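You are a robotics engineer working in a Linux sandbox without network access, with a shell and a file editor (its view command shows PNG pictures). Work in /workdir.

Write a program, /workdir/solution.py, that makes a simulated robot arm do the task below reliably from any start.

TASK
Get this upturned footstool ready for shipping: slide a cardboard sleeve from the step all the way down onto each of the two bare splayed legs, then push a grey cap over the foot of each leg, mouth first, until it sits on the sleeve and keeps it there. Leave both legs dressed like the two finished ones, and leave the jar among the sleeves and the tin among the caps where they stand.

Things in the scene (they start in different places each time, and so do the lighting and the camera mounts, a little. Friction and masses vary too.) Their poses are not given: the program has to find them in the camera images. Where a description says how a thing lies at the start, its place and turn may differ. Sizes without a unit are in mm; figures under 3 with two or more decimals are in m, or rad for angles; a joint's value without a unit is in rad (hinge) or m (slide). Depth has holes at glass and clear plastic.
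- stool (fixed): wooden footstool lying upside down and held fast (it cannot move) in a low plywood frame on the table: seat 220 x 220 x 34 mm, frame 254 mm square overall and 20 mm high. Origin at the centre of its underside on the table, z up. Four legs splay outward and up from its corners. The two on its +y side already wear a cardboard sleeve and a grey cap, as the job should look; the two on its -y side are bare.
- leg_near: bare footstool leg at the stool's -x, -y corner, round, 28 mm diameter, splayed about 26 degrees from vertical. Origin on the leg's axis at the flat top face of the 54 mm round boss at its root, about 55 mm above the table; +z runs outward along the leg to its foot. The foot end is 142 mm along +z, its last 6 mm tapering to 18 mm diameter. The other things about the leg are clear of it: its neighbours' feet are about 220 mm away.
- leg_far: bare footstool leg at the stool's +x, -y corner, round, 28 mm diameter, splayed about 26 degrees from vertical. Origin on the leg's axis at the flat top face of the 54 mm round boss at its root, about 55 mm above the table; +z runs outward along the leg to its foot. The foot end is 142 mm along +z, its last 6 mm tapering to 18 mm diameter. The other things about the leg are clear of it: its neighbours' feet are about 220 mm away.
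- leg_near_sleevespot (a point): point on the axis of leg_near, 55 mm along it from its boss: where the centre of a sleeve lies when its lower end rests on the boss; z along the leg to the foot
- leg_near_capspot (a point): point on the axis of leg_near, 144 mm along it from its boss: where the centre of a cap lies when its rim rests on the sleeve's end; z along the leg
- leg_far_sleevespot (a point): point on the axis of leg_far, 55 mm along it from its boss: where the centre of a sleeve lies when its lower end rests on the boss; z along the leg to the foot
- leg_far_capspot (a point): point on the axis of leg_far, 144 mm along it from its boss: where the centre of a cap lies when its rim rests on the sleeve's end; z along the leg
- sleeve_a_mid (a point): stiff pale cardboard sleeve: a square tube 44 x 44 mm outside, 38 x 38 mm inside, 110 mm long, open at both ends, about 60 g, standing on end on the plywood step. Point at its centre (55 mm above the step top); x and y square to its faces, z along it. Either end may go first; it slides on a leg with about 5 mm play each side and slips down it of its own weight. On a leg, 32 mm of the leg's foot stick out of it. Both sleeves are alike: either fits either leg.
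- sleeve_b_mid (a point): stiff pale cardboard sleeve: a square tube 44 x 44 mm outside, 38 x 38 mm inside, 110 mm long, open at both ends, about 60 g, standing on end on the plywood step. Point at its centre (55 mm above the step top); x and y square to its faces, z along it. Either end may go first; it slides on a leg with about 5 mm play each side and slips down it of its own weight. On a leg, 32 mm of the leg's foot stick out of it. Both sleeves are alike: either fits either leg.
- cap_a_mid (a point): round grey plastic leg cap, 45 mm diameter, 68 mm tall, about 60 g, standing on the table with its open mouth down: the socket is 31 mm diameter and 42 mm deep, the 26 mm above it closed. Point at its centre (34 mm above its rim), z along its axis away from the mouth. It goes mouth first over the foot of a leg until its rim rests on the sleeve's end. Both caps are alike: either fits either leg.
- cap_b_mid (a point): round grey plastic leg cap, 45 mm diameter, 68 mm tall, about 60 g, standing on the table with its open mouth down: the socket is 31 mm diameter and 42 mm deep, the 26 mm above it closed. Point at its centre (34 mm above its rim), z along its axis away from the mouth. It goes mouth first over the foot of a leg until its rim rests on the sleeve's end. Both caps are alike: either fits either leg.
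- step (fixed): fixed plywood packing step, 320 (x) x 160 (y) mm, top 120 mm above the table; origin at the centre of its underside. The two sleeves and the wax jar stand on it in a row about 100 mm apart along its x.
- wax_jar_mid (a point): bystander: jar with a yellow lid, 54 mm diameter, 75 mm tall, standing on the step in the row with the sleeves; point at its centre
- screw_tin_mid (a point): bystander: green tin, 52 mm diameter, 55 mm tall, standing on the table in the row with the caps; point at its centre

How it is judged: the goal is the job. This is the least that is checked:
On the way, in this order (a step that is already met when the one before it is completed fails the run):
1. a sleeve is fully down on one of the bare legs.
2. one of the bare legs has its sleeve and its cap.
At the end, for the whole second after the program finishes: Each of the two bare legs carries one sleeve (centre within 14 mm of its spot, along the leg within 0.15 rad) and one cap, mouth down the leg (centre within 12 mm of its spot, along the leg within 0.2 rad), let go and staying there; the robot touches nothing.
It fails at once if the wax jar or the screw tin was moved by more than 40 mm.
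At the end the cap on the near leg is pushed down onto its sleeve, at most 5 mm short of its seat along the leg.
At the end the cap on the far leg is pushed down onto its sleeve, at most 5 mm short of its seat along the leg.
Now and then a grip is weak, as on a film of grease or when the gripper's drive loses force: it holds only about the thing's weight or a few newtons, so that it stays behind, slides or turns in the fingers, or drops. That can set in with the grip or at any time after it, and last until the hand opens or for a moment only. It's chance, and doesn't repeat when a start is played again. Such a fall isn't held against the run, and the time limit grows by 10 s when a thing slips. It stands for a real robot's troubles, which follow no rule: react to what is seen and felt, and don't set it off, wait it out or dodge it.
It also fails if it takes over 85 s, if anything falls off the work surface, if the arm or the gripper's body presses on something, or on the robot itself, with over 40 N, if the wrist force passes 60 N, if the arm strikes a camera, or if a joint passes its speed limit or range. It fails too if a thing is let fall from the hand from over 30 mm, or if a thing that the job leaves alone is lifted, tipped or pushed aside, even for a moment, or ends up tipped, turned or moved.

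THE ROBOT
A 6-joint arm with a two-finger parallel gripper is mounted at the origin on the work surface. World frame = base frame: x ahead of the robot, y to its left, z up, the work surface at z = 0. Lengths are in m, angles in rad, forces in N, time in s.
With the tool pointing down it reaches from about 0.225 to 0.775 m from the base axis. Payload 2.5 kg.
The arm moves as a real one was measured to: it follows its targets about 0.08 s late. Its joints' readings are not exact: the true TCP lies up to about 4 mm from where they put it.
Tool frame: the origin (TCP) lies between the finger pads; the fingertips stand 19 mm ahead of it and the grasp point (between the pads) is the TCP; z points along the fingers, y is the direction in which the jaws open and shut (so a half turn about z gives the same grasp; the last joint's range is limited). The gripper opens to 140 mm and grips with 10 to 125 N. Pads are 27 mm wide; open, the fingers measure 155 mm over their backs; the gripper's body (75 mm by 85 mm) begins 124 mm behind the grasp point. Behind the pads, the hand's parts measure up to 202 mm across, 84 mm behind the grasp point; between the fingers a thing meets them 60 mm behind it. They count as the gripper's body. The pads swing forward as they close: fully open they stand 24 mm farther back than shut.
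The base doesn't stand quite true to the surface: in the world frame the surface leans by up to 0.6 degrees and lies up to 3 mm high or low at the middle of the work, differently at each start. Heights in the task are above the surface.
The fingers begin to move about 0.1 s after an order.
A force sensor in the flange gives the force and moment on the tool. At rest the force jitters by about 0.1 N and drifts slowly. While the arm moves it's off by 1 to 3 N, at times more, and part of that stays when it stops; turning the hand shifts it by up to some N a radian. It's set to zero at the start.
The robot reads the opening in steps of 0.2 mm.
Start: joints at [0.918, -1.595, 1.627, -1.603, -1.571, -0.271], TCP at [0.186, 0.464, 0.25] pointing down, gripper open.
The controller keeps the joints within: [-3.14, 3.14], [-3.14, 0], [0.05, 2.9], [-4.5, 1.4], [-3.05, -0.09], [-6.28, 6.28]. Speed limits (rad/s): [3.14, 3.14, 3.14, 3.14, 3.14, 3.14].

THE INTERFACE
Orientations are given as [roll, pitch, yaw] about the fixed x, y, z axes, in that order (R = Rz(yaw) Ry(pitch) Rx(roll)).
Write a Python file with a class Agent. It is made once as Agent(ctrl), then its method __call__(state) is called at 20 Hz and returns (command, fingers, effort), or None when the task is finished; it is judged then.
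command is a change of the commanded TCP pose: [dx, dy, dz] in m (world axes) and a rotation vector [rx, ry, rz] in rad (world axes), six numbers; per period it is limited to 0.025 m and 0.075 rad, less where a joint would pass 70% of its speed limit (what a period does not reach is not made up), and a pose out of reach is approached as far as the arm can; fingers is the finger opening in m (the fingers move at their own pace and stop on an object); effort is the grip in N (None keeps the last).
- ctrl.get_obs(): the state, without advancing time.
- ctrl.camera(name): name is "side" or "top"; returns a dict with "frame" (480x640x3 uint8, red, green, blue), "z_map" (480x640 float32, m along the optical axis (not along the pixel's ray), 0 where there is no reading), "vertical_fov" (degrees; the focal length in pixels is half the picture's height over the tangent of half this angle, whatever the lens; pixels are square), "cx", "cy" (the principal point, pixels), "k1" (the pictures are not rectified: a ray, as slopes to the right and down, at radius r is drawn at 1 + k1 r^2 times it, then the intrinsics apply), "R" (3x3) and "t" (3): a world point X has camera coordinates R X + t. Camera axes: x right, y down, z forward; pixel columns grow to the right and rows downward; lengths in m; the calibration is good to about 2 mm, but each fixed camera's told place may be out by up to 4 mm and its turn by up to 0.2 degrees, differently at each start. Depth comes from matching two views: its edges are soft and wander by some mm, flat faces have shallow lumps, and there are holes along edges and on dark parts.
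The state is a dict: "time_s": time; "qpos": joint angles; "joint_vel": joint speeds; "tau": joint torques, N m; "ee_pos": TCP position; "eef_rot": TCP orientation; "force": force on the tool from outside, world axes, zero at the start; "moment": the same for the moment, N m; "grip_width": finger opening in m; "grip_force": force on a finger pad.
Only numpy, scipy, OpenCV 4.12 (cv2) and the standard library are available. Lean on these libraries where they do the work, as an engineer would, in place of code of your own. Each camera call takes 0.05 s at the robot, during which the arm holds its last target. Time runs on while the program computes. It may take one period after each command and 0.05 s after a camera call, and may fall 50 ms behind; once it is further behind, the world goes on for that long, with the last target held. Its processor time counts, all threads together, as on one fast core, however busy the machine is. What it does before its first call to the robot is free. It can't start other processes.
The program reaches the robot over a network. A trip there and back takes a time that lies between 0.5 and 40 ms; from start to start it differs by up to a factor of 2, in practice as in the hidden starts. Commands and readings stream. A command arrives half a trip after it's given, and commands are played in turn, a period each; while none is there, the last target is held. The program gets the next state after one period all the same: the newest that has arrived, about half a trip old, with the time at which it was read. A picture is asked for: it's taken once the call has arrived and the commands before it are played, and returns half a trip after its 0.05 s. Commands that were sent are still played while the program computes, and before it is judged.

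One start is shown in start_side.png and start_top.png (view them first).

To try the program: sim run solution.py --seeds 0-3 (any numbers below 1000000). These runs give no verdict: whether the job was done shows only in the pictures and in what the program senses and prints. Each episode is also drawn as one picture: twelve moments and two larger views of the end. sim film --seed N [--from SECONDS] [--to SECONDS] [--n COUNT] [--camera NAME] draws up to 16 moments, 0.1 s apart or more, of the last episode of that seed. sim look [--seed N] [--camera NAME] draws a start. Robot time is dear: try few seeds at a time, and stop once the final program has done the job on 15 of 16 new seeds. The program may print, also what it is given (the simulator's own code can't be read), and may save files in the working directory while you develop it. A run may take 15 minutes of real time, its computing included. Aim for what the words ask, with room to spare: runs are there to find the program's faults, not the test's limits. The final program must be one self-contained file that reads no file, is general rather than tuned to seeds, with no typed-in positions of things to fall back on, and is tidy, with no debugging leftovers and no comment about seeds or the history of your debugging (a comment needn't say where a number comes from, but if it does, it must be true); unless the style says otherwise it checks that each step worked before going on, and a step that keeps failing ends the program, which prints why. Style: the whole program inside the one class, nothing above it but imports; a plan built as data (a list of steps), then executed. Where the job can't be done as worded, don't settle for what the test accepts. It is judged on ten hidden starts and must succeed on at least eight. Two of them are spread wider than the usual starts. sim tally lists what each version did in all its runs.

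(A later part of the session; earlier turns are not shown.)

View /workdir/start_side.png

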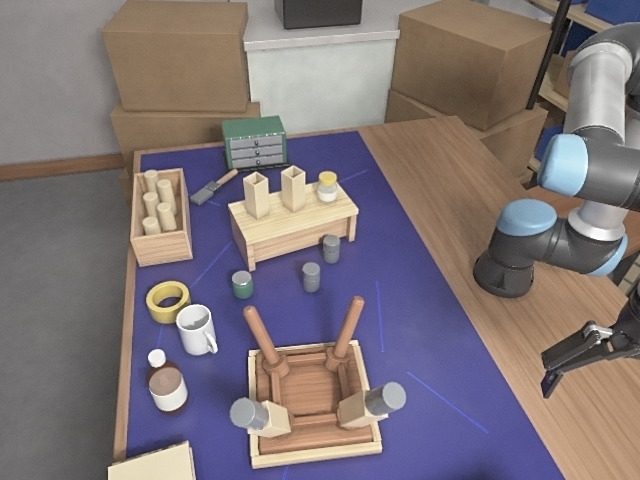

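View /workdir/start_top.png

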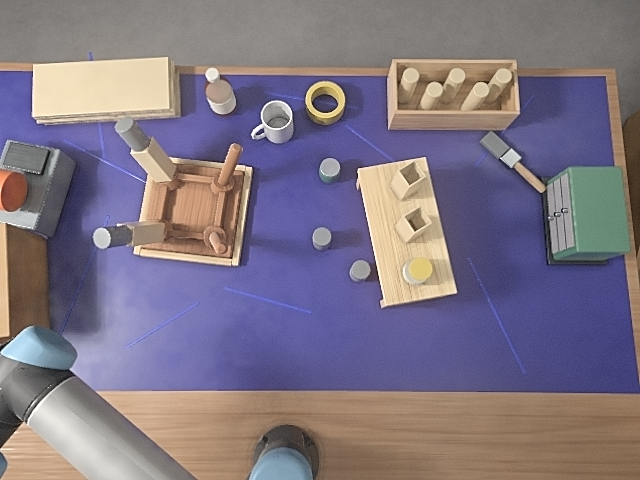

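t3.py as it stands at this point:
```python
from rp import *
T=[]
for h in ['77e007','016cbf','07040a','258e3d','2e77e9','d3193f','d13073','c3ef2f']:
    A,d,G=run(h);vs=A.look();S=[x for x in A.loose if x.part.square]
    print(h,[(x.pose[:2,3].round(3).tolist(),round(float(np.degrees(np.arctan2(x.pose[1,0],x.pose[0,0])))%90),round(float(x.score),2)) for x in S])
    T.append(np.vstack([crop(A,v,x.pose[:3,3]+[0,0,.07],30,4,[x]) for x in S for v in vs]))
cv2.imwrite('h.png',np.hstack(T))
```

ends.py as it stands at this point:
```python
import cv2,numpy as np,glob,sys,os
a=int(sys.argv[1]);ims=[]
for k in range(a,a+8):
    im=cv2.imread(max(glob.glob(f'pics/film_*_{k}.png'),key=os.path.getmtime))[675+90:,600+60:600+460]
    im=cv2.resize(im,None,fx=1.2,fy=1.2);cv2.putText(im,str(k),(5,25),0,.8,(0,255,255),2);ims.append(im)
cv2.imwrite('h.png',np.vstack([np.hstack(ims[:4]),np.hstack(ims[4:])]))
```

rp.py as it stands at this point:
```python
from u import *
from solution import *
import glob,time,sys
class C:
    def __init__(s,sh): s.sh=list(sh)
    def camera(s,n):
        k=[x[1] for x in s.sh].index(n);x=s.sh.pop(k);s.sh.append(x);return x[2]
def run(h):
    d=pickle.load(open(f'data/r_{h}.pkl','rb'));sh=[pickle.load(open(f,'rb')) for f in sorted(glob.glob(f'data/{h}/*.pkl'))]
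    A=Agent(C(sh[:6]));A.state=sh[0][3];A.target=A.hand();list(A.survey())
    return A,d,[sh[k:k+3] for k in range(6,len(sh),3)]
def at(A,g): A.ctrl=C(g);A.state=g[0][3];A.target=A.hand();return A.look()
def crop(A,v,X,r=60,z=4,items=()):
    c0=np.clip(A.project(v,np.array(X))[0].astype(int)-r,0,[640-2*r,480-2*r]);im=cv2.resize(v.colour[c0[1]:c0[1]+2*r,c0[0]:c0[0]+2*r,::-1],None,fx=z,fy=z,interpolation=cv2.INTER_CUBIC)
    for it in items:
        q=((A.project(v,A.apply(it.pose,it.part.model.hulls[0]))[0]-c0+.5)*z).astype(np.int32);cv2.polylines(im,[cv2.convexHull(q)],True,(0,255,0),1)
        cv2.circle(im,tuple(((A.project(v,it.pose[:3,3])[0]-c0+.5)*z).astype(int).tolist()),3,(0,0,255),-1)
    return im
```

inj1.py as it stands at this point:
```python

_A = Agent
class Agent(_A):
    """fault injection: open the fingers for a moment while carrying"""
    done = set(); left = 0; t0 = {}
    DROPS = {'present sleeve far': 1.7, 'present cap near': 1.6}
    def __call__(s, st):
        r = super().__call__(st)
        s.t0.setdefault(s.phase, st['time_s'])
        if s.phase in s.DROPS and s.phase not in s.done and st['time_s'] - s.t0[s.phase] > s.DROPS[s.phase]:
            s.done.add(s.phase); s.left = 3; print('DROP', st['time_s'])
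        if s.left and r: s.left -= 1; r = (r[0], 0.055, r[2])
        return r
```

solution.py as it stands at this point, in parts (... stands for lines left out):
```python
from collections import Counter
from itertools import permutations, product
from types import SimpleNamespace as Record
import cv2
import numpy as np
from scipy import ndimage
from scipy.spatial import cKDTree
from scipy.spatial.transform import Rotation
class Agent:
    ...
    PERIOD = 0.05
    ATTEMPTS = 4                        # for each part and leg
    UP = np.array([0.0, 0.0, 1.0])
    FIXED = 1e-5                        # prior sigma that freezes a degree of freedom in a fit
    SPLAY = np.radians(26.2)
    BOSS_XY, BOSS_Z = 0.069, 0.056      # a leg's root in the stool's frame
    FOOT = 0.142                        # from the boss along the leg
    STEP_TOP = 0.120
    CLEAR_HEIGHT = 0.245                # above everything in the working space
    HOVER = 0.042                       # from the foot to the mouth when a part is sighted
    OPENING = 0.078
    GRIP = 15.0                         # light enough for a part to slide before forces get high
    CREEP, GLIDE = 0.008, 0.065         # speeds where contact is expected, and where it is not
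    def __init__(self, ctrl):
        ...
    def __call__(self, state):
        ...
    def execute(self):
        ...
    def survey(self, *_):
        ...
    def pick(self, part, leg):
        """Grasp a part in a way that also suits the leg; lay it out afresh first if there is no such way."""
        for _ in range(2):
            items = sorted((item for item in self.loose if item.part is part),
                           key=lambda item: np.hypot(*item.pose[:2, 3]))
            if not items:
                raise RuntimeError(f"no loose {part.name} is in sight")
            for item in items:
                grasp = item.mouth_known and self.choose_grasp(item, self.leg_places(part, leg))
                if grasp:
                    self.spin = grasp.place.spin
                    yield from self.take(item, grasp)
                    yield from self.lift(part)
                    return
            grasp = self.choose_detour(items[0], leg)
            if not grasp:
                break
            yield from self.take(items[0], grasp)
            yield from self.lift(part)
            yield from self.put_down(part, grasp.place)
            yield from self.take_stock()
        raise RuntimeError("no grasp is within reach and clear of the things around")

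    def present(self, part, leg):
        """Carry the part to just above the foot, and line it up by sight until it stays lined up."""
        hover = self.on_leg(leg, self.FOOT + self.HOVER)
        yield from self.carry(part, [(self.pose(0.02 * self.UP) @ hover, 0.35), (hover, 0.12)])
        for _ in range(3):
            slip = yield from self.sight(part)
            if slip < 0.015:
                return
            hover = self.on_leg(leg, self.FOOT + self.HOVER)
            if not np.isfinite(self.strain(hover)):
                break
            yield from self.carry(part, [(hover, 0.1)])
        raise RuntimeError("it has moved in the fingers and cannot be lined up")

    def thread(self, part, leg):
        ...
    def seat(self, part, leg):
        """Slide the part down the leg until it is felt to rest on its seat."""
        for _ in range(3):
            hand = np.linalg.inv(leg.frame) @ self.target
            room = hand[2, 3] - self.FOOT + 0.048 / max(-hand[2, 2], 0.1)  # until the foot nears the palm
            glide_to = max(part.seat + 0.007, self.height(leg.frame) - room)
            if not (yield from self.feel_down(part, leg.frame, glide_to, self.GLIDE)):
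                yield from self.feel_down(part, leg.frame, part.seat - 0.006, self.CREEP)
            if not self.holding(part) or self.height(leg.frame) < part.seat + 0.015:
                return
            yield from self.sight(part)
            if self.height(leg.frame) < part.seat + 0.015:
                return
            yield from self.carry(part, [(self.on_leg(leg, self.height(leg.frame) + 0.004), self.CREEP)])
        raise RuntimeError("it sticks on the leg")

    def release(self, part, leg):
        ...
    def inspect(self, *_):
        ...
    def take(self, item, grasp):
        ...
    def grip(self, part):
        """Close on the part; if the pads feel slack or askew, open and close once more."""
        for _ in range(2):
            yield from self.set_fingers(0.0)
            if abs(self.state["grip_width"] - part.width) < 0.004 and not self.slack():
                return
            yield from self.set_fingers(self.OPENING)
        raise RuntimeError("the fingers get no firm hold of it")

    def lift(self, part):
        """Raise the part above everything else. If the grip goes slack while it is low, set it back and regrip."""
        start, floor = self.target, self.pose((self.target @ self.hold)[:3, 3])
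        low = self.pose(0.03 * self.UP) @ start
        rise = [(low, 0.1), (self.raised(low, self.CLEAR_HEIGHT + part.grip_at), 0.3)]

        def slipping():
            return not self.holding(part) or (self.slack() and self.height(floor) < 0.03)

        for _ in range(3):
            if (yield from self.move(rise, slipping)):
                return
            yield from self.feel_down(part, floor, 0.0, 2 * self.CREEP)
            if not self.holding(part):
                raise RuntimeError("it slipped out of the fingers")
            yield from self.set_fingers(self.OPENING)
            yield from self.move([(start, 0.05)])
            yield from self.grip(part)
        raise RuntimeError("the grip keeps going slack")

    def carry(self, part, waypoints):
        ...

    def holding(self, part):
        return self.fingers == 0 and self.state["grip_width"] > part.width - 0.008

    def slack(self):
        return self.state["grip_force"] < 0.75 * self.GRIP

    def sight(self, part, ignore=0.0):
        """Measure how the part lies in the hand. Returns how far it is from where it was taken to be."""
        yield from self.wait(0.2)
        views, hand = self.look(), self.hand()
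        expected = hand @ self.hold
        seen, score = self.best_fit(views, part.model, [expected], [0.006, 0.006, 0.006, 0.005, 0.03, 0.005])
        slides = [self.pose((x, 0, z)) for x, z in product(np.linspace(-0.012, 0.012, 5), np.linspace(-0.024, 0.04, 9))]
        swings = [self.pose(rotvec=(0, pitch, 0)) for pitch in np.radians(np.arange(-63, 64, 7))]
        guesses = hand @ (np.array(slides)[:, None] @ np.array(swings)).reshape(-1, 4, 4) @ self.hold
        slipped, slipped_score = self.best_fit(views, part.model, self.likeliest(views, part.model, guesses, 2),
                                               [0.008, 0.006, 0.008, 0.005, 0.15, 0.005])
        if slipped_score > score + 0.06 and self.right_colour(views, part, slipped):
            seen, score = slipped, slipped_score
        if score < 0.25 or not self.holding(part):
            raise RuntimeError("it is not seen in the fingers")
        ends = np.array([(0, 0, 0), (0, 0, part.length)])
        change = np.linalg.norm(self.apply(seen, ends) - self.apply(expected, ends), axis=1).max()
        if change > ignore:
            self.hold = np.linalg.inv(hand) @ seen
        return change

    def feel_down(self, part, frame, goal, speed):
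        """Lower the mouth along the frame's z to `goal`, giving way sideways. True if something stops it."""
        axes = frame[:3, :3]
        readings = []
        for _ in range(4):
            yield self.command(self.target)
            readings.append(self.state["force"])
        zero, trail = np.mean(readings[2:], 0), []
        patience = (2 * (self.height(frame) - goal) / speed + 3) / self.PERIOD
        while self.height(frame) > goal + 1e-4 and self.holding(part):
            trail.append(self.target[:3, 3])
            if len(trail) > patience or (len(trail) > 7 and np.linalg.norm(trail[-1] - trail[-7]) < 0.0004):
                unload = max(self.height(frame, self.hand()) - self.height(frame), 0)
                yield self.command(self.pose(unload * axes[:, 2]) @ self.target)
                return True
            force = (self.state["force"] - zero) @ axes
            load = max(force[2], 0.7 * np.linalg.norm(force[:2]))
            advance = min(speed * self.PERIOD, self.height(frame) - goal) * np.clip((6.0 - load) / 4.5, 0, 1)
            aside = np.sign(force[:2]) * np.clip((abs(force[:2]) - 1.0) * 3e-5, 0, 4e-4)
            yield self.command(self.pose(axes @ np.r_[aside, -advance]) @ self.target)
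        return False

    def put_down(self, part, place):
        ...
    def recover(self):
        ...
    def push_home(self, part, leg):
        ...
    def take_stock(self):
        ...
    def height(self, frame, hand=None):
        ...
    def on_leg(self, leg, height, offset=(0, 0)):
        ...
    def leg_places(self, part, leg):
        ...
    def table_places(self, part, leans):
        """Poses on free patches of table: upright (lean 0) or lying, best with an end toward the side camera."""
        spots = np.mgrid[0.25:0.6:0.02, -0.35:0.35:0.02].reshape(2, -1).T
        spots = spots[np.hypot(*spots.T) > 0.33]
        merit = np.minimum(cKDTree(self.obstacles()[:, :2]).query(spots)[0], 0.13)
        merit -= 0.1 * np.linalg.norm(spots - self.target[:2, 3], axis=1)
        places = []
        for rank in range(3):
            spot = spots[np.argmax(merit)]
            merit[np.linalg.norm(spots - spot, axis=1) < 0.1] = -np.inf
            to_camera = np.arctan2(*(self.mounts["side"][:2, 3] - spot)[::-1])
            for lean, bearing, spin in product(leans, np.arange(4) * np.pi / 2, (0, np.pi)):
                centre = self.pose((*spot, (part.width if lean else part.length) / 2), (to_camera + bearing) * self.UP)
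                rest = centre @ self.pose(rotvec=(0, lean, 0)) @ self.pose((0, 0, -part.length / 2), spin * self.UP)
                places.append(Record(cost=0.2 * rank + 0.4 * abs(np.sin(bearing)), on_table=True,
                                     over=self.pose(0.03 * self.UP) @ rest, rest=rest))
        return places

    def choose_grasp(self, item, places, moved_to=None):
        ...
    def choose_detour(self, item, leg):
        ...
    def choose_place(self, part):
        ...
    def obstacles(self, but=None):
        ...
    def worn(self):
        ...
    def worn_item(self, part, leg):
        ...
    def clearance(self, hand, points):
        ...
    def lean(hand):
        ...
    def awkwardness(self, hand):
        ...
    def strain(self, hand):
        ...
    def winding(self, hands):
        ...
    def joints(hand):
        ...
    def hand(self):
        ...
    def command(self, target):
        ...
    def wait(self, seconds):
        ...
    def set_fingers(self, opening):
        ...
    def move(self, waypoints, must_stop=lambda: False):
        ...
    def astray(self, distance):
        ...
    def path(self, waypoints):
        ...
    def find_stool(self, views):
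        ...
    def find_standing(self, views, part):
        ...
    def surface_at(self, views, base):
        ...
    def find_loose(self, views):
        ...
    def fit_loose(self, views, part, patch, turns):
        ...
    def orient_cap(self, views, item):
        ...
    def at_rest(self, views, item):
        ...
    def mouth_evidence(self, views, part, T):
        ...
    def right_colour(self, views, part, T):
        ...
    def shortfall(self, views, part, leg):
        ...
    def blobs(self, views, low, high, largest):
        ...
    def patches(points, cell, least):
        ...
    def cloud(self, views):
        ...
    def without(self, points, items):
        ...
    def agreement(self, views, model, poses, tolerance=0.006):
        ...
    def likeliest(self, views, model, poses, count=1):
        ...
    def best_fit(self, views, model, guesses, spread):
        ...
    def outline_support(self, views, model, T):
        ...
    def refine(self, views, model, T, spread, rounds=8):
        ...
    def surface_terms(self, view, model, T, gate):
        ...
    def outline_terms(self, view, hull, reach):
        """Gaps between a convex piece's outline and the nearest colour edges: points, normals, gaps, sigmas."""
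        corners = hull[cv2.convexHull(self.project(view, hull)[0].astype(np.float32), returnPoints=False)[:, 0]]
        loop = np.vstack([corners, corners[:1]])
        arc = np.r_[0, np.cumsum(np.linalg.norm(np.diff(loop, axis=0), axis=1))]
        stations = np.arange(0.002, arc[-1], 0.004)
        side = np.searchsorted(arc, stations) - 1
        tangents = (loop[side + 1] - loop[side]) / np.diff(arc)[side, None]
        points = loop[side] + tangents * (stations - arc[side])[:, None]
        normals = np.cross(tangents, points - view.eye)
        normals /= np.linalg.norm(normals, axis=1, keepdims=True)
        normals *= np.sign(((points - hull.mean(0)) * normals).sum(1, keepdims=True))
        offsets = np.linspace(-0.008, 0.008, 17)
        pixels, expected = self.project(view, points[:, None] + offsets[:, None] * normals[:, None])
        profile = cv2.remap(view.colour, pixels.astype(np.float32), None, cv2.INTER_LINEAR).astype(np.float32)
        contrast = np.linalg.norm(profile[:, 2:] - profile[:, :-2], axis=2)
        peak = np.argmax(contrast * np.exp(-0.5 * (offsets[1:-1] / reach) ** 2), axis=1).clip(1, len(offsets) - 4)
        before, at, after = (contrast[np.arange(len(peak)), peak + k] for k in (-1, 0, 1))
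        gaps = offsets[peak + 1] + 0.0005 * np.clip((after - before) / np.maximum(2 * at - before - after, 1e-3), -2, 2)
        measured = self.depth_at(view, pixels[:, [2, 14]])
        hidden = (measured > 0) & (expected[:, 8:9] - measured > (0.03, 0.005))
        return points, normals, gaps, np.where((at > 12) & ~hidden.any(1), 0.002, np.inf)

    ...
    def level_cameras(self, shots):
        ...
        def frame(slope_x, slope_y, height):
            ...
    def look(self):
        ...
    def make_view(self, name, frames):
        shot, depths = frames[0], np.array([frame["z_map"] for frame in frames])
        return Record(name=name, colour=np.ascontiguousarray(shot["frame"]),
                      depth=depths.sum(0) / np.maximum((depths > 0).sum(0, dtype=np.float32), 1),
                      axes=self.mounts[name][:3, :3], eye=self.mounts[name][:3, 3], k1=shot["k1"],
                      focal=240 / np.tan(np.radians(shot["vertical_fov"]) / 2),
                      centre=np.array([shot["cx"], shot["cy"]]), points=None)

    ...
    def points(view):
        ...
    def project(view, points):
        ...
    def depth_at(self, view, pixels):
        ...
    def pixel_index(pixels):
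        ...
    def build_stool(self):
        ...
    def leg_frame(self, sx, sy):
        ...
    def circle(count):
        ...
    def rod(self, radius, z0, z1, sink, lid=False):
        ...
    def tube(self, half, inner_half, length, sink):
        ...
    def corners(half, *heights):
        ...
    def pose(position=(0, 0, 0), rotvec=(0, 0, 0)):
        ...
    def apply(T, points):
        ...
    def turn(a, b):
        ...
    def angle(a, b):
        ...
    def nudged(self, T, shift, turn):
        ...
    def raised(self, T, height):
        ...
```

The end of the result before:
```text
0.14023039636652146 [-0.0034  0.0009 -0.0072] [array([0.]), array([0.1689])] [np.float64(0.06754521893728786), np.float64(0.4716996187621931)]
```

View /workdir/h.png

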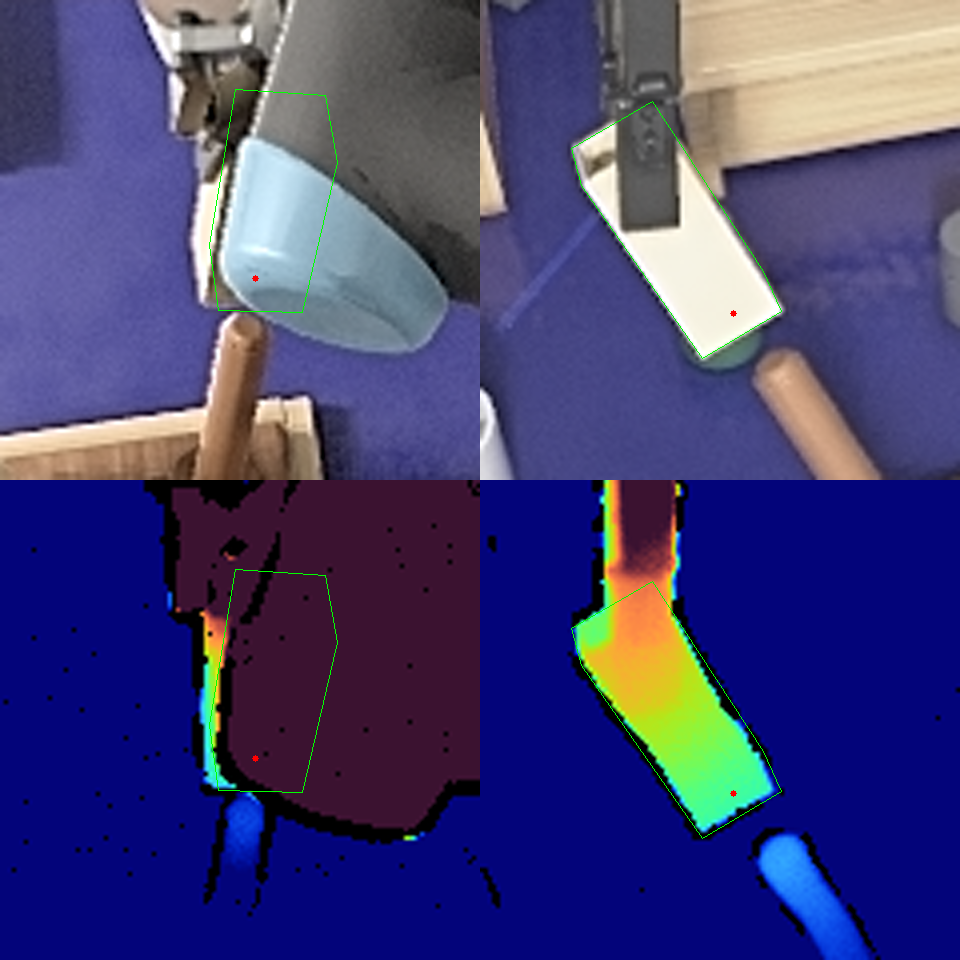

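```bash
cd /workdir; cp solution.py prev.py; python3 - <<'E'
s=open('solution.py').read()
def sub(a,b):
    global s
    assert a in s,a
    s=s.replace(a,b)
sub('''        hidden = (measured > 0) & (expected[:, 8:9] - measured > (0.03, 0.005))
        return points, normals, gaps, np.where((at > 12) & ~hidden.any(1), 0.002, np.inf)''','''        hidden = ((measured > 0) & (expected[:, 8:9] - measured > (0.03, 0.005))).any(1)
        hidden |= expected[:, 8] - view.nearest[self.pixel_index(pixels[:, 8])] > 0.06
        return points, normals, gaps, np.where((at > 12) & ~hidden, 0.002, np.inf)''')
sub('''        return Record(name=name, colour=np.ascontiguousarray(shot["frame"]),
                      depth=depths.sum(0) / np.maximum((depths > 0).sum(0, dtype=np.float32), 1),
''','''        depth = depths.sum(0) / np.maximum((depths > 0).sum(0, dtype=np.float32), 1)
        nearest = cv2.erode(np.where(depth > 0, depth, np.float32(10)), np.ones((9, 9), np.uint8))
        return Record(name=name, colour=np.ascontiguousarray(shot["frame"]), depth=depth, nearest=nearest,
''')
sub('''        seen, score = self.best_fit(views, part.model, [expected], [0.006, 0.006, 0.006, 0.005, 0.03, 0.005])
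''','''        shifts = np.array([self.pose(shift) for shift in product(np.linspace(-0.012, 0.012, 5), repeat=3)])
        guesses = [expected, *self.likeliest(views, part.model, expected @ shifts, 2)]
        seen, score = self.best_fit(views, part.model, guesses, [0.008, 0.008, 0.008, 0.005, 0.03, 0.005])
''')
sub('''        slides = [self.pose((x, 0, z)) for x, z in product(np.linspace(-0.012, 0.012, 5), np.linspace(-0.024, 0.04, 9))]
''','''        slides = [self.pose(shift) for shift
                  in product(np.linspace(-0.012, 0.012, 4), (-0.005, 0.005), np.linspace(-0.024, 0.04, 9))]
''')
sub('''        for _ in range(3):
            if (yield from self.move(rise, slipping)):''','''        for _ in range(2):
            if (yield from self.move(rise, slipping)):''')
sub('''        raise RuntimeError("the grip keeps going slack")
''','''        yield from self.carry(part, rise)
''')
sub('''        merit = np.minimum(cKDTree(self.obstacles()[:, :2]).query(spots)[0], 0.13)
''','''        points, eye = self.obstacles(), self.mounts["side"][:3, 3]
        shadows = eye + (points - eye) * (eye[2] - 0.03) / (eye[2] - points[:, 2:])  # hidden from the side camera
        room, in_view = (cKDTree(cloud[:, :2]).query(spots)[0] for cloud in (points, shadows))
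        merit = np.minimum(np.minimum(room, in_view + 0.07), 0.13)
''')
sub('''np.arctan2(*(self.mounts["side"][:2, 3] - spot)[::-1])''','''np.arctan2(*(eye[:2] - spot)[::-1])''')
open('solution.py','w').write(s)
E
cat > t13.py <<'E'
from rp import *
import prev,os
for h in ['75912e','93571a','016cbf','07040a','258e3d','2e77e9','d3193f','d13073','c3ef2f','77e007']:
    A,d,G=run(h);B=prev.Agent(None);B.mounts=d['mounts'];B.table=d['table']
    leg=np.abs([(A.legs[k].frame@A.pose((0,0,.142))-d['legs'][k].frame@A.pose((0,0,.142)))[:3,3] for k in A.legs]).max()*1e3
    A.mounts=d['mounts'];A.table=d['table'];out=[];tm=0
    for g in G:
        L=[l for l in d['log'] if l[1]['time_s']<g[0][0]-.01][-1]
        if not L[0].startswith(('present','thread')): continue
        r=[]
        for X in (B,A):
            vs=at(X,g);X.fingers=0;X.hold=L[4];p=X.parts[L[0].split()[1]];t=time.time()
            try: list(X.sight(p))
            except RuntimeError: pass
            tm=max(tm,time.time()-t);r.append(X.hold)
        D=np.linalg.inv(r[0])@r[1];out.append('%.1f/%.2f'%(np.linalg.norm(D[:3,3])*1e3,A.agreement(vs,p.model,(A.hand()@A.hold)[None])[0]))
    print(h,'leg %.1f'%leg,'t %.2f'%tm,out)
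for h in ['75912e','93571a','5fafe9','d7a364']:
    lg=pickle.load(open(f'data/r_{h}.pkl','rb'))['log'];seg=[];cur=[]
    for ph,st,tg,hd,hold,fi in lg:
        if ph.startswith('pick') and fi==0 and hold is not None: cur.append(st['grip_force'])
        elif cur: seg.append((round(cur[0],1),round(min(cur),1)));cur=[]
    print(h,'grip force at lift: first, least',seg)
E
OMP_NUM_THREADS=1 python3 t13.py; OMP_NUM_THREADS=1 python3 t3.py;  OMP_NUM_THREADS=1 python3 t7.py | grep -v direct | head -11
```

```text
75912e leg 0.0 t 0.11 ['0.3/0.85', '0.4/0.89', '9.5/0.65', '0.1/0.69', '0.0/0.69', '1.2/0.47', '2.2/0.57', '0.1/0.50', '0.1/0.60']
93571a leg 0.1 t 0.10 ['0.6/0.88', '0.1/0.85', '0.0/0.69', '0.1/0.70', '0.0/0.52', '0.9/0.67', '0.4/0.69', '0.2/0.66']
016cbf leg 0.1 t 0.11 ['0.6/0.86', '0.2/0.82', '0.0/0.73', '0.1/0.73', '1.1/0.69', '0.9/0.64', '0.1/0.61', '0.6/0.62']
07040a leg 0.0 t 0.10 ['1.1/0.87', '0.4/0.82', '0.0/0.71', '0.0/0.78', '0.3/0.67', '0.4/0.63', '0.3/0.66', '0.3/0.72']
258e3d leg 0.1 t 0.10 ['0.2/0.84', '0.1/0.84', '0.1/0.72', '0.1/0.71', '4.6/0.67', '0.2/0.63', '0.1/0.53', '0.1/0.54']
2e77e9 leg 0.0 t 0.10 ['0.4/0.86', '0.5/0.82', '0.1/0.75', '0.1/0.69', '3.0/0.62', '2.9/0.59', '0.1/0.50', '0.1/0.61']
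d3193f leg 0.0 t 0.10 ['0.5/0.82', '1.0/0.88', '0.0/0.76', '0.0/0.75', '1.3/0.66', '0.4/0.64', '0.0/0.57', '0.2/0.61']
d13073 leg 0.0 t 0.10 ['0.6/0.84', '0.1/0.92', '0.1/0.65', '0.1/0.72', '0.3/0.62', '1.2/0.66', '0.2/0.49', '0.1/0.66']
c3ef2f leg 0.1 t 0.11 ['0.2/0.79', '0.1/0.78', '0.0/0.74', '0.1/0.73', '1.0/0.52', '3.1/0.56', '2.5/0.52', '0.3/0.59']
77e007 leg 0.1 t 0.10 ['0.1/0.87', '0.2/0.86', '0.1/0.69', '0.2/0.70', '5.0/0.64', '0.8/0.67', '0.1/0.57', '0.0/0.63']
75912e grip force at lift: first, least [(14.9, 14.9), (15.8, 15.6), (16.0, 15.8), (14.8, 14.8), (14.6, 14.6)]
93571a grip force at lift: first, least [(15.0, 14.9), (15.1, 15.0), (15.2, 13.8), (15.9, 15.8)]
5fafe9 grip force at lift: first, least [(17.2, 17.2), (14.6, 14.6)]
d7a364 grip force at lift: first, least [(15.2, 3.5), (0.0, 0.0), (16.3, 16.2), (14.3, 8.0), (0.0, 0.0), (16.0, 15.9)]
77e007 [([0.413, -0.377], 65, 0.93), ([0.615, -0.371], 1, 0.9)]
016cbf [([0.635, -0.307], 86, 0.84), ([0.433, -0.319], 32, 0.75)]
07040a [([0.573, -0.28], 89, 0.88), ([0.378, -0.26], 13, 0.78)]
258e3d [([0.44, -0.302], 89, 0.95), ([0.533, -0.296], 3, 0.91)]
2e77e9 [([0.62, -0.301], 11, 0.87), ([0.437, -0.259], 77, 0.86)]
d3193f [([0.623, -0.292], 22, 0.91), ([0.521, -0.321], 18, 0.84)]
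d13073 [([0.619, -0.339], 10, 0.95), ([0.527, -0.361], 29, 0.8)]
c3ef2f [([0.51, -0.33], 64, 0.76), ([0.414, -0.355], 9, 0.64)]
('cap', 'far', 'none') 3
('cap', 'far', 'via table') 5
('cap', 'near', 'none') 2
('cap', 'near', 'via table') 1
('sleeve', 'far', 'none') 6
('sleeve', 'far', 'via table') 6
('sleeve', 'near', 'none') 5
('sleeve', 'near', 'via table') 2
('up', 'far', 'via table') 26
('up', 'near', 'none') 1
('up', 'near', 'via table') 30
```

```bash
cd /workdir; cat > t14.py <<'E'
from rp import *
import prev,types
src=open('solution.py').read()
def mod(s):
    m=types.ModuleType('m');exec(s,m.__dict__);return m.Agent(None)
V={'prev':prev.Agent(None),'new':mod(src),
 'single':mod(src.replace("guesses = [expected, *self.likeliest(views, part.model, expected @ shifts, 2)]","guesses = [expected]")),
 'single6':mod(src.replace("guesses = [expected, *self.likeliest(views, part.model, expected @ shifts, 2)]","guesses = [expected]").replace("[0.008, 0.008, 0.008, 0.005, 0.03","[0.006, 0.006, 0.006, 0.005, 0.03")),
 'nonear':mod(src.replace("pixels[:, 8])] > 0.06","pixels[:, 8])] > 9"))}
print(list(V));tiles=[]
for h in ['75912e','93571a','016cbf','07040a','258e3d','2e77e9','d3193f','d13073','c3ef2f','77e007']:
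    A,d,G=run(h)
    for g in G:
        L=[l for l in d['log'] if l[1]['time_s']<g[0][0]-.01][-1];N=[l for l in d['log'] if l[1]['time_s']>g[0][0]+.01]
        if not(L[0].startswith('present cap') or (h=='75912e' and L[0]=='present sleeve far')): continue
        F=[l[1]['force'] for l in N if l[0]==L[0].replace('present','thread')];dF=np.linalg.norm(F-F[0],axis=1).max()
        ref=N[0][4];o=[]
        for k,X in V.items():
            X.mounts=d['mounts'];X.table=d['table'];vs=at(X,g);X.fingers=0;X.hold=L[4];p=X.parts[L[0].split()[1]]
            try: list(X.sight(p))
            except RuntimeError: pass
            o.append(str(((np.linalg.inv(ref)@X.hold)[:3,3]*1e3).round(1)))
            if k in('prev','new') and h in('258e3d','77e007','2e77e9') and 'near' in L[0]: T=X.hand()@X.hold;tiles.append(np.vstack([crop(X,v,(X.hand()@ref)[:3,3]+[0,0,.03],32,5,[Record(part=p,pose=T)]) for v in vs]))
        print(h,L[0][8:],'dF %.1f'%dF,*o)
cv2.imwrite('h.png',np.hstack(tiles))
E
OMP_NUM_THREADS=1 python3 t14.py
```

View /workdir/h.png

```text
['prev', 'new', 'single', 'single6', 'nonear']
75912e sleeve far dF 1.9 [-0.  0.  0.] [-2.5 -8.8 -2.3] [-2.6 -8.7 -2.4] [-2.6 -8.7 -2.3] [-2.5 -8.8 -2.3]
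75912e sleeve far dF 1.6 [-0.  0.  0.] [0. 0. 0.] [0.1 0.  0. ] [0.  0.  0.1] [ 0.  0. -0.]
75912e cap near dF 1.5 [-0.  0.  0.] [ 0.1 -1.2  0.4] [-0.1 -0.2  0. ] [-0.2  0.3 -0.1] [ 0.1 -1.1  0.4]
75912e cap far dF 1.4 [-0.  0.  0.] [-0.1  0.1  0.1] [ 0.1 -0.1 -0. ] [ 0.1 -0.1 -0. ] [-0.  0.  0.]
93571a cap near dF 1.2 [0. 0. 0.] [-0. -0.  0.] [-0. -0.  0.] [-0.  0. -0.] [-0.  0. -0.]
93571a cap far dF 1.7 [0. 0. 0.] [-0.1  0.3  0.2] [-0.1  0.2  0.1] [-0.1  0.2  0.1] [-0.1  0.4  0.2]
016cbf cap near dF 1.5 [-0.  0.  0.] [ 0.5 -0.9  0.4] [-0.1  0.4 -0.1] [-0.2  0.7 -0.2] [ 0.4 -1.2  0.4]
016cbf cap far dF 1.4 [ 0. -0.  0.] [ 0.  -0.   0.1] [ 0.  -0.   0.1] [0.  0.  0.1] [0. 0. 0.]
07040a cap near dF 1.6 [0. 0. 0.] [-0.1  0.2  0.1] [-0.1  0.2  0.1] [-0.   0.  -0.1] [-0.3  0.9  0.5]
07040a cap far dF 1.6 [0. 0. 0.] [-0.1 -0.   0.3] [-0.  0.  0.] [-0.   0.   0.1] [-0.1 -0.1  0.2]
258e3d cap near dF 1.6 [-0.  0.  0.] [1.2 4.1 1.8] [-0.2  0.6  0.3] [-0.1  0.3  0.1] [0.8 4.6 1.6]
258e3d cap far dF 1.3 [-0. -0.  0.] [ 0.  -0.   0.1] [-0.  -0.1  0.1] [-0.  -0.2  0. ] [0.  0.1 0.1]
2e77e9 cap near dF 1.6 [0. 0. 0.] [ 1.2 -2.5  1.2] [ 0.9 -1.6  0.8] [ 0.8 -1.1  0.6] [ 0.3 -0.9  0.4]
2e77e9 cap far dF 1.6 [0. 0. 0.] [ 0.1 -0.1  0. ] [ 0.1 -0.1 -0. ] [ 0.1 -0.2 -0.1] [0.  0.1 0.1]
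d3193f cap near dF 4.4 [0. 0. 0.] [0.  1.1 0.5] [-0.7 -0.3 -0.1] [-0.7 -0.7 -0.2] [-0.1  1.8  0.7]
d3193f cap far dF 1.2 [ 0. -0.  0.] [ 0. -0.  0.] [ 0. -0.  0.] [ 0. -0. -0.] [ 0. -0.  0.]
d13073 cap near dF 1.9 [-0. -0.  0.] [-0.1 -0.3  0.1] [-0.1 -0.3  0.1] [-0.2 -0.2  0. ] [-0.1 -0.6  0.3]
d13073 cap far dF 1.1 [-0.  0. -0.] [-0.1  0.   0.1] [ 0.  -0.1  0. ] [-0.  -0.1  0. ] [-0.1  0.1  0.2]
c3ef2f cap near dF 1.6 [0. 0. 0.] [-0.3  0.9  0.2] [-0.3  0.9  0.2] [-0.2  0.5  0. ] [-0.4  1.3  0.4]
c3ef2f cap far dF 1.2 [ 0.  0. -0.] [-0.6  1.   2.3] [-0.1  0.1  0. ] [-0.  0.  0.] [-0. -0.  0.]
77e007 cap near dF 1.7 [ 0. -0.  0.] [ 1.2 -4.5  1.7] [ 0.3 -1.1  0.4] [ 0.2 -0.9  0.3] [ 0.9 -3.   1.1]
77e007 cap far dF 1.6 [0. 0. 0.] [0.  0.1 0.1] [-0.   0.   0.2] [-0.  -0.   0.2] [-0.   0.1 -0. ]
```

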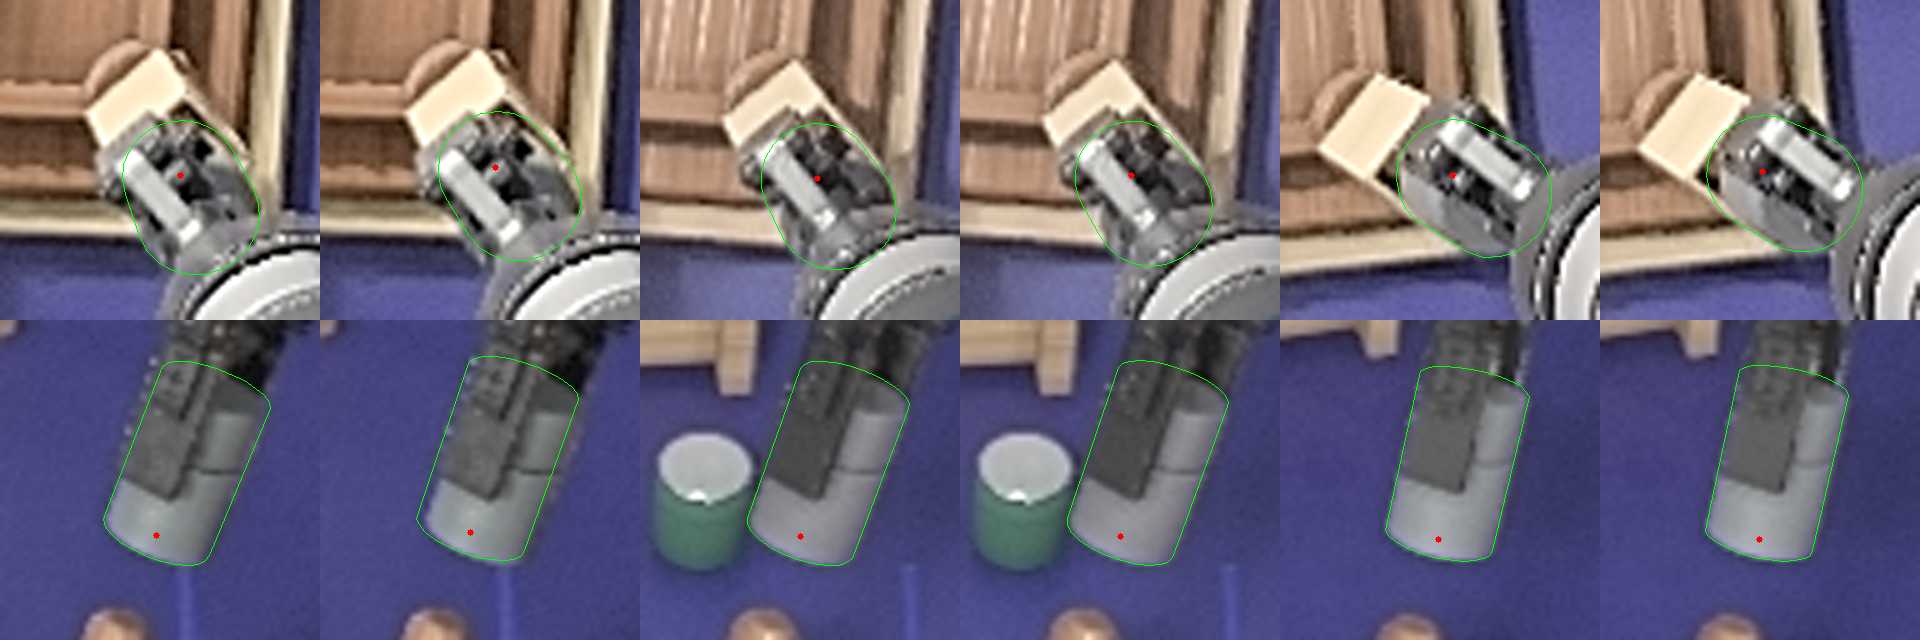

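```bash
cd /workdir; python3 - <<'E'
s=open('solution.py').read();p=open('prev.py').read()
a,b="    def sight(","    def feel_down("
s=s[:s.index(a)]+p[p.index(a):p.index(b)]+s[s.index(b):]
open('solution.py','w').write(s)
E
diff prev.py solution.py; awk 'length>120' solution.py; rm -f SAVE
sim run solution.py --seeds 200-207 | grep -v "drawn\|printed:"; python3 ends.py 200
```

View /workdir/h.png

```text
243c243
<         for _ in range(3):
---
>         for _ in range(2):
252c252
<         raise RuntimeError("the grip keeps going slack")
---
>         yield from self.carry(part, rise)
393c393,396
<         merit = np.minimum(cKDTree(self.obstacles()[:, :2]).query(spots)[0], 0.13)
---
>         points, eye = self.obstacles(), self.mounts["side"][:3, 3]
>         shadows = eye + (points - eye) * (eye[2] - 0.03) / (eye[2] - points[:, 2:])  # hidden from the side camera
>         room, in_view = (cKDTree(cloud[:, :2]).query(spots)[0] for cloud in (points, shadows))
>         merit = np.minimum(np.minimum(room, in_view + 0.07), 0.13)
399c402
<             to_camera = np.arctan2(*(self.mounts["side"][:2, 3] - spot)[::-1])
---
>             to_camera = np.arctan2(*(eye[:2] - spot)[::-1])
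883,884c886,888
<         hidden = (measured > 0) & (expected[:, 8:9] - measured > (0.03, 0.005))
<         return points, normals, gaps, np.where((at > 12) & ~hidden.any(1), 0.002, np.inf)
---
>         hidden = ((measured > 0) & (expected[:, 8:9] - measured > (0.03, 0.005))).any(1)
>         hidden |= expected[:, 8] - view.nearest[self.pixel_index(pixels[:, 8])] > 0.06
>         return points, normals, gaps, np.where((at > 12) & ~hidden, 0.002, np.inf)
915,916c919,921
<         return Record(name=name, colour=np.ascontiguousarray(shot["frame"]),
<                       depth=depths.sum(0) / np.maximum((depths > 0).sum(0, dtype=np.float32), 1),
---
>         depth = depths.sum(0) / np.maximum((depths > 0).sum(0, dtype=np.float32), 1)
>         nearest = cv2.erode(np.where(depth > 0, depth, np.float32(10)), np.ones((9, 9), np.uint8))
>         return Record(name=name, colour=np.ascontiguousarray(shot["frame"]), depth=depth, nearest=nearest,
seed 200: ran (60.03 s, 1.12 s of it while the program computed)
  peaks (forces smoothed over 0.04 s; joint_speed as a share of its limit): {'wrist_N': 13.63, 'joint_speed': 0.47}
    Both legs are dressed.
seed 201: ran (61.43 s, 1.14 s of it while the program computed)
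  peaks (forces smoothed over 0.04 s; joint_speed as a share of its limit): {'wrist_N': 12.68, 'joint_speed': 0.47}
    Both legs are dressed.
seed 202: ran (61.22 s, 1.25 s of it while the program computed)
  peaks (forces smoothed over 0.04 s; joint_speed as a share of its limit): {'wrist_N': 19.49, 'joint_speed': 0.49}
    Both legs are dressed.
seed 203: ran (60.57 s, 1.24 s of it while the program computed)
  peaks (forces smoothed over 0.04 s; joint_speed as a share of its limit): {'wrist_N': 15.65, 'joint_speed': 0.49}
    Both legs are dressed.
seed 204: ran (60.69 s, 0.91 s of it while the program computed)
  peaks (forces smoothed over 0.04 s; joint_speed as a share of its limit): {'wrist_N': 14.53, 'joint_speed': 0.49}
    Both legs are dressed.
seed 205: ran (60.93 s, 1.07 s of it while the program computed)
  peaks (forces smoothed over 0.04 s; joint_speed as a share of its limit): {'wrist_N': 18.73, 'joint_speed': 0.51}
    Both legs are dressed.
seed 206: ran (60.85 s, 1.02 s of it while the program computed)
  peaks (forces smoothed over 0.04 s; joint_speed as a share of its limit): {'wrist_N': 20.49, 'joint_speed': 0.5}
    Both legs are dressed.
seed 207: ran (60.65 s, 1.02 s of it while the program computed)
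  peaks (forces smoothed over 0.04 s; joint_speed as a share of its limit): {'wrist_N': 19.99, 'joint_speed': 0.48}
    Both legs are dressed.
8 run
```

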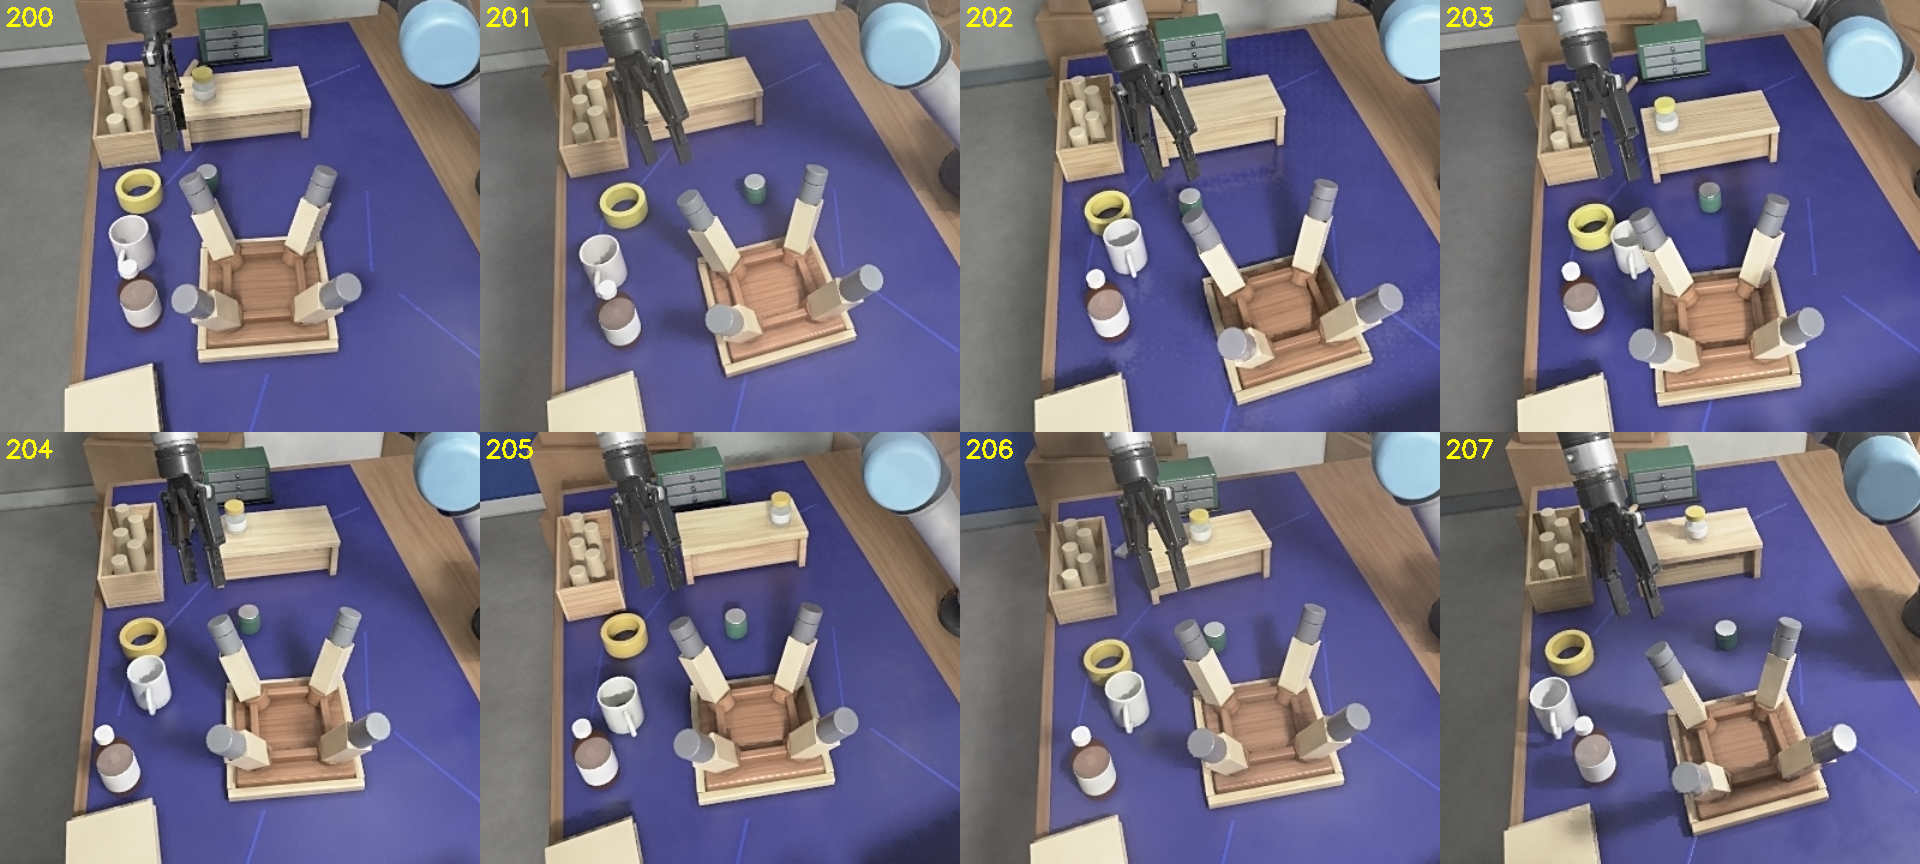

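```bash
cd /workdir; sim run solution.py --seeds 208-215 | grep -v "drawn\|printed:"; python3 ends.py 208; sim tally
```

View /workdir/h.png

```text
seed 208: ran (64.62 s, 1.14 s of it while the program computed)
  peaks (forces smoothed over 0.04 s; joint_speed as a share of its limit): {'wrist_N': 15.79, 'joint_speed': 0.5}
    Both legs are dressed.
seed 209: ran (60.78 s, 1.03 s of it while the program computed)
  peaks (forces smoothed over 0.04 s; joint_speed as a share of its limit): {'wrist_N': 18.22, 'joint_speed': 0.5}
    Both legs are dressed.
seed 210: ran (65.67 s, 1.05 s of it while the program computed)
  peaks (forces smoothed over 0.04 s; joint_speed as a share of its limit): {'wrist_N': 17.69, 'joint_speed': 0.5}
    Both legs are dressed.
seed 211: ran (60.51 s, 1.04 s of it while the program computed)
  peaks (forces smoothed over 0.04 s; joint_speed as a share of its limit): {'wrist_N': 14.02, 'joint_speed': 0.49}
    Both legs are dressed.
seed 212: ran (60.75 s, 1.03 s of it while the program computed)
  peaks (forces smoothed over 0.04 s; joint_speed as a share of its limit): {'wrist_N': 15.24, 'joint_speed': 0.52}
    Both legs are dressed.
seed 213: ran (66.16 s, 1.03 s of it while the program computed)
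  peaks (forces smoothed over 0.04 s; joint_speed as a share of its limit): {'wrist_N': 26.04, 'joint_speed': 0.5}
    Both legs are dressed.
seed 214: ran (59.93 s, 1.01 s of it while the program computed)
  peaks (forces smoothed over 0.04 s; joint_speed as a share of its limit): {'wrist_N': 24.03, 'joint_speed': 0.5}
    Both legs are dressed.
seed 215: ran (62.82 s, 1.07 s of it while the program computed)
  peaks (forces smoothed over 0.04 s; joint_speed as a share of its limit): {'wrist_N': 13.14, 'joint_speed': 0.43}
    Both legs are dressed.
8 run
versions 1-2: 9 runs
version 3, dev.py: 3 runs, on seeds 0-2; peak wrist force 24 N, highest fall 0 mm, largest shift of a thing to be left alone 0 mm
version 4, dev.py: 1 runs, on seeds 3; peak wrist force 16 N, highest fall 195 mm, largest shift of a thing to be left alone 0 mm
version 5, dev.py: 2 runs, on seeds 4-5; peak wrist force 20 N, highest fall 161 mm, largest shift of a thing to be left alone 19 mm
version 6, dev.py: 8 runs, on seeds 10-17; peak wrist force 28 N, highest fall 0 mm, largest shift of a thing to be left alone 0 mm
version 7, dev.py: 1 runs, on seeds 6; peak wrist force 55 N, highest fall 76 mm, largest shift of a thing to be left alone 0 mm
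version 8, dev.py: 1 runs, on seeds 7; peak wrist force 11 N, highest fall 0 mm, largest shift of a thing to be left alone 0 mm
version 9, dev.py: 1 runs, on seeds 7; peak wrist force 17 N, highest fall 0 mm, largest shift of a thing to be left alone 0 mm
version 10, dev.py: 1 runs, on seeds 8; peak wrist force 38 N, highest fall 4 mm, largest shift of a thing to be left alone 0 mm
version 11, dev.py: 1 runs, on seeds 9; peak wrist force 38 N, highest fall 0 mm, largest shift of a thing to be left alone 0 mm
version 12, solution.py: 8 runs, on seeds 100-107; peak wrist force 22 N, highest fall 0 mm, largest shift of a thing to be left alone 0 mm
version 13, dev.py: 2 runs, on seeds 103-104; peak wrist force 17 N, highest fall 0 mm, largest shift of a thing to be left alone 0 mm
version 14, solution.py as it stands: 16 runs, on seeds 200-215; peak wrist force 26 N, highest fall 0 mm, largest shift of a thing to be left alone 0 mm
```

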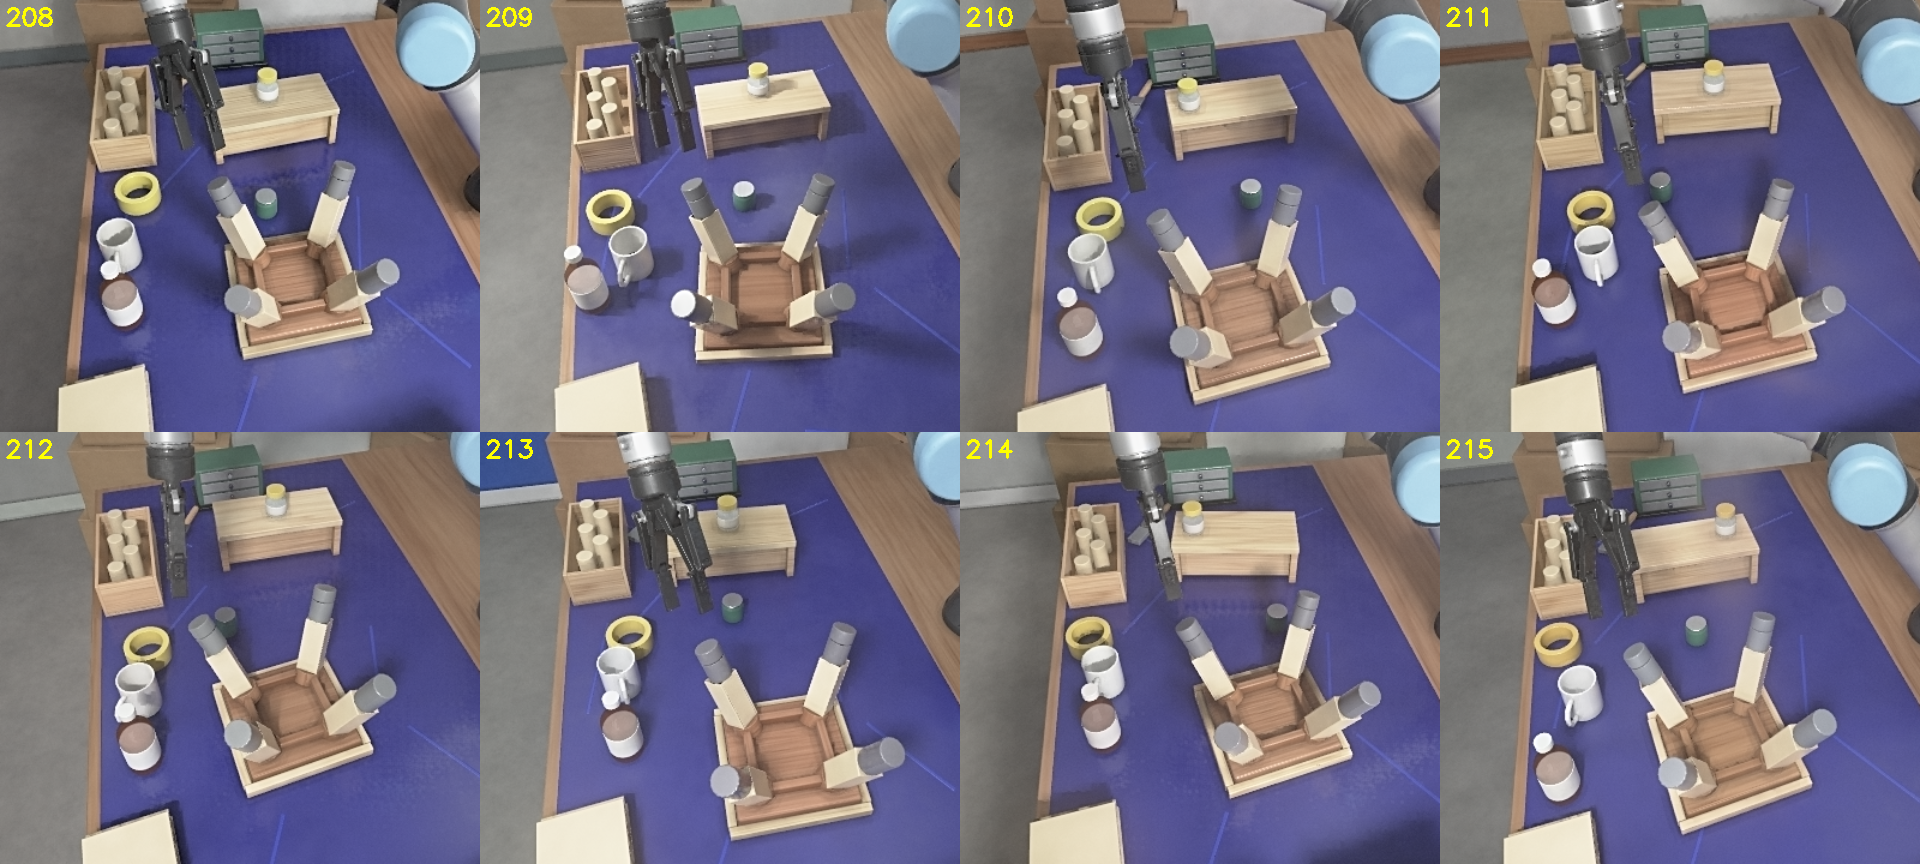

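```bash
cd /workdir; find . -maxdepth 1 -type f ! -name solution.py ! -name 'start_*.png' -delete; rm -rf data __pycache__; ls; grep -n -i "seed\|debug\|pickle\|open(\|print(" solution.py; python3 -B -c "
import ast;t=ast.parse(open('solution.py').read());print([type(n).__name__ for n in t.body])"; sim tally | tail -1
```

```text
pics
solution.py
start_side.png
start_top.png
93:                print(f"{self.state['time_s']:.1f} s, {job}: {error}")
96:                    print(f"Giving up: {job} keeps failing.")
99:        print("Both legs are dressed.")
['ImportFrom', 'ImportFrom', 'ImportFrom', 'Import', 'Import', 'ImportFrom', 'ImportFrom', 'ImportFrom', 'ClassDef']
version 14, solution.py as it stands: 16 runs, on seeds 200-215; peak wrist force 26 N, highest fall 0 mm, largest shift of a thing to be left alone 0 mm
```

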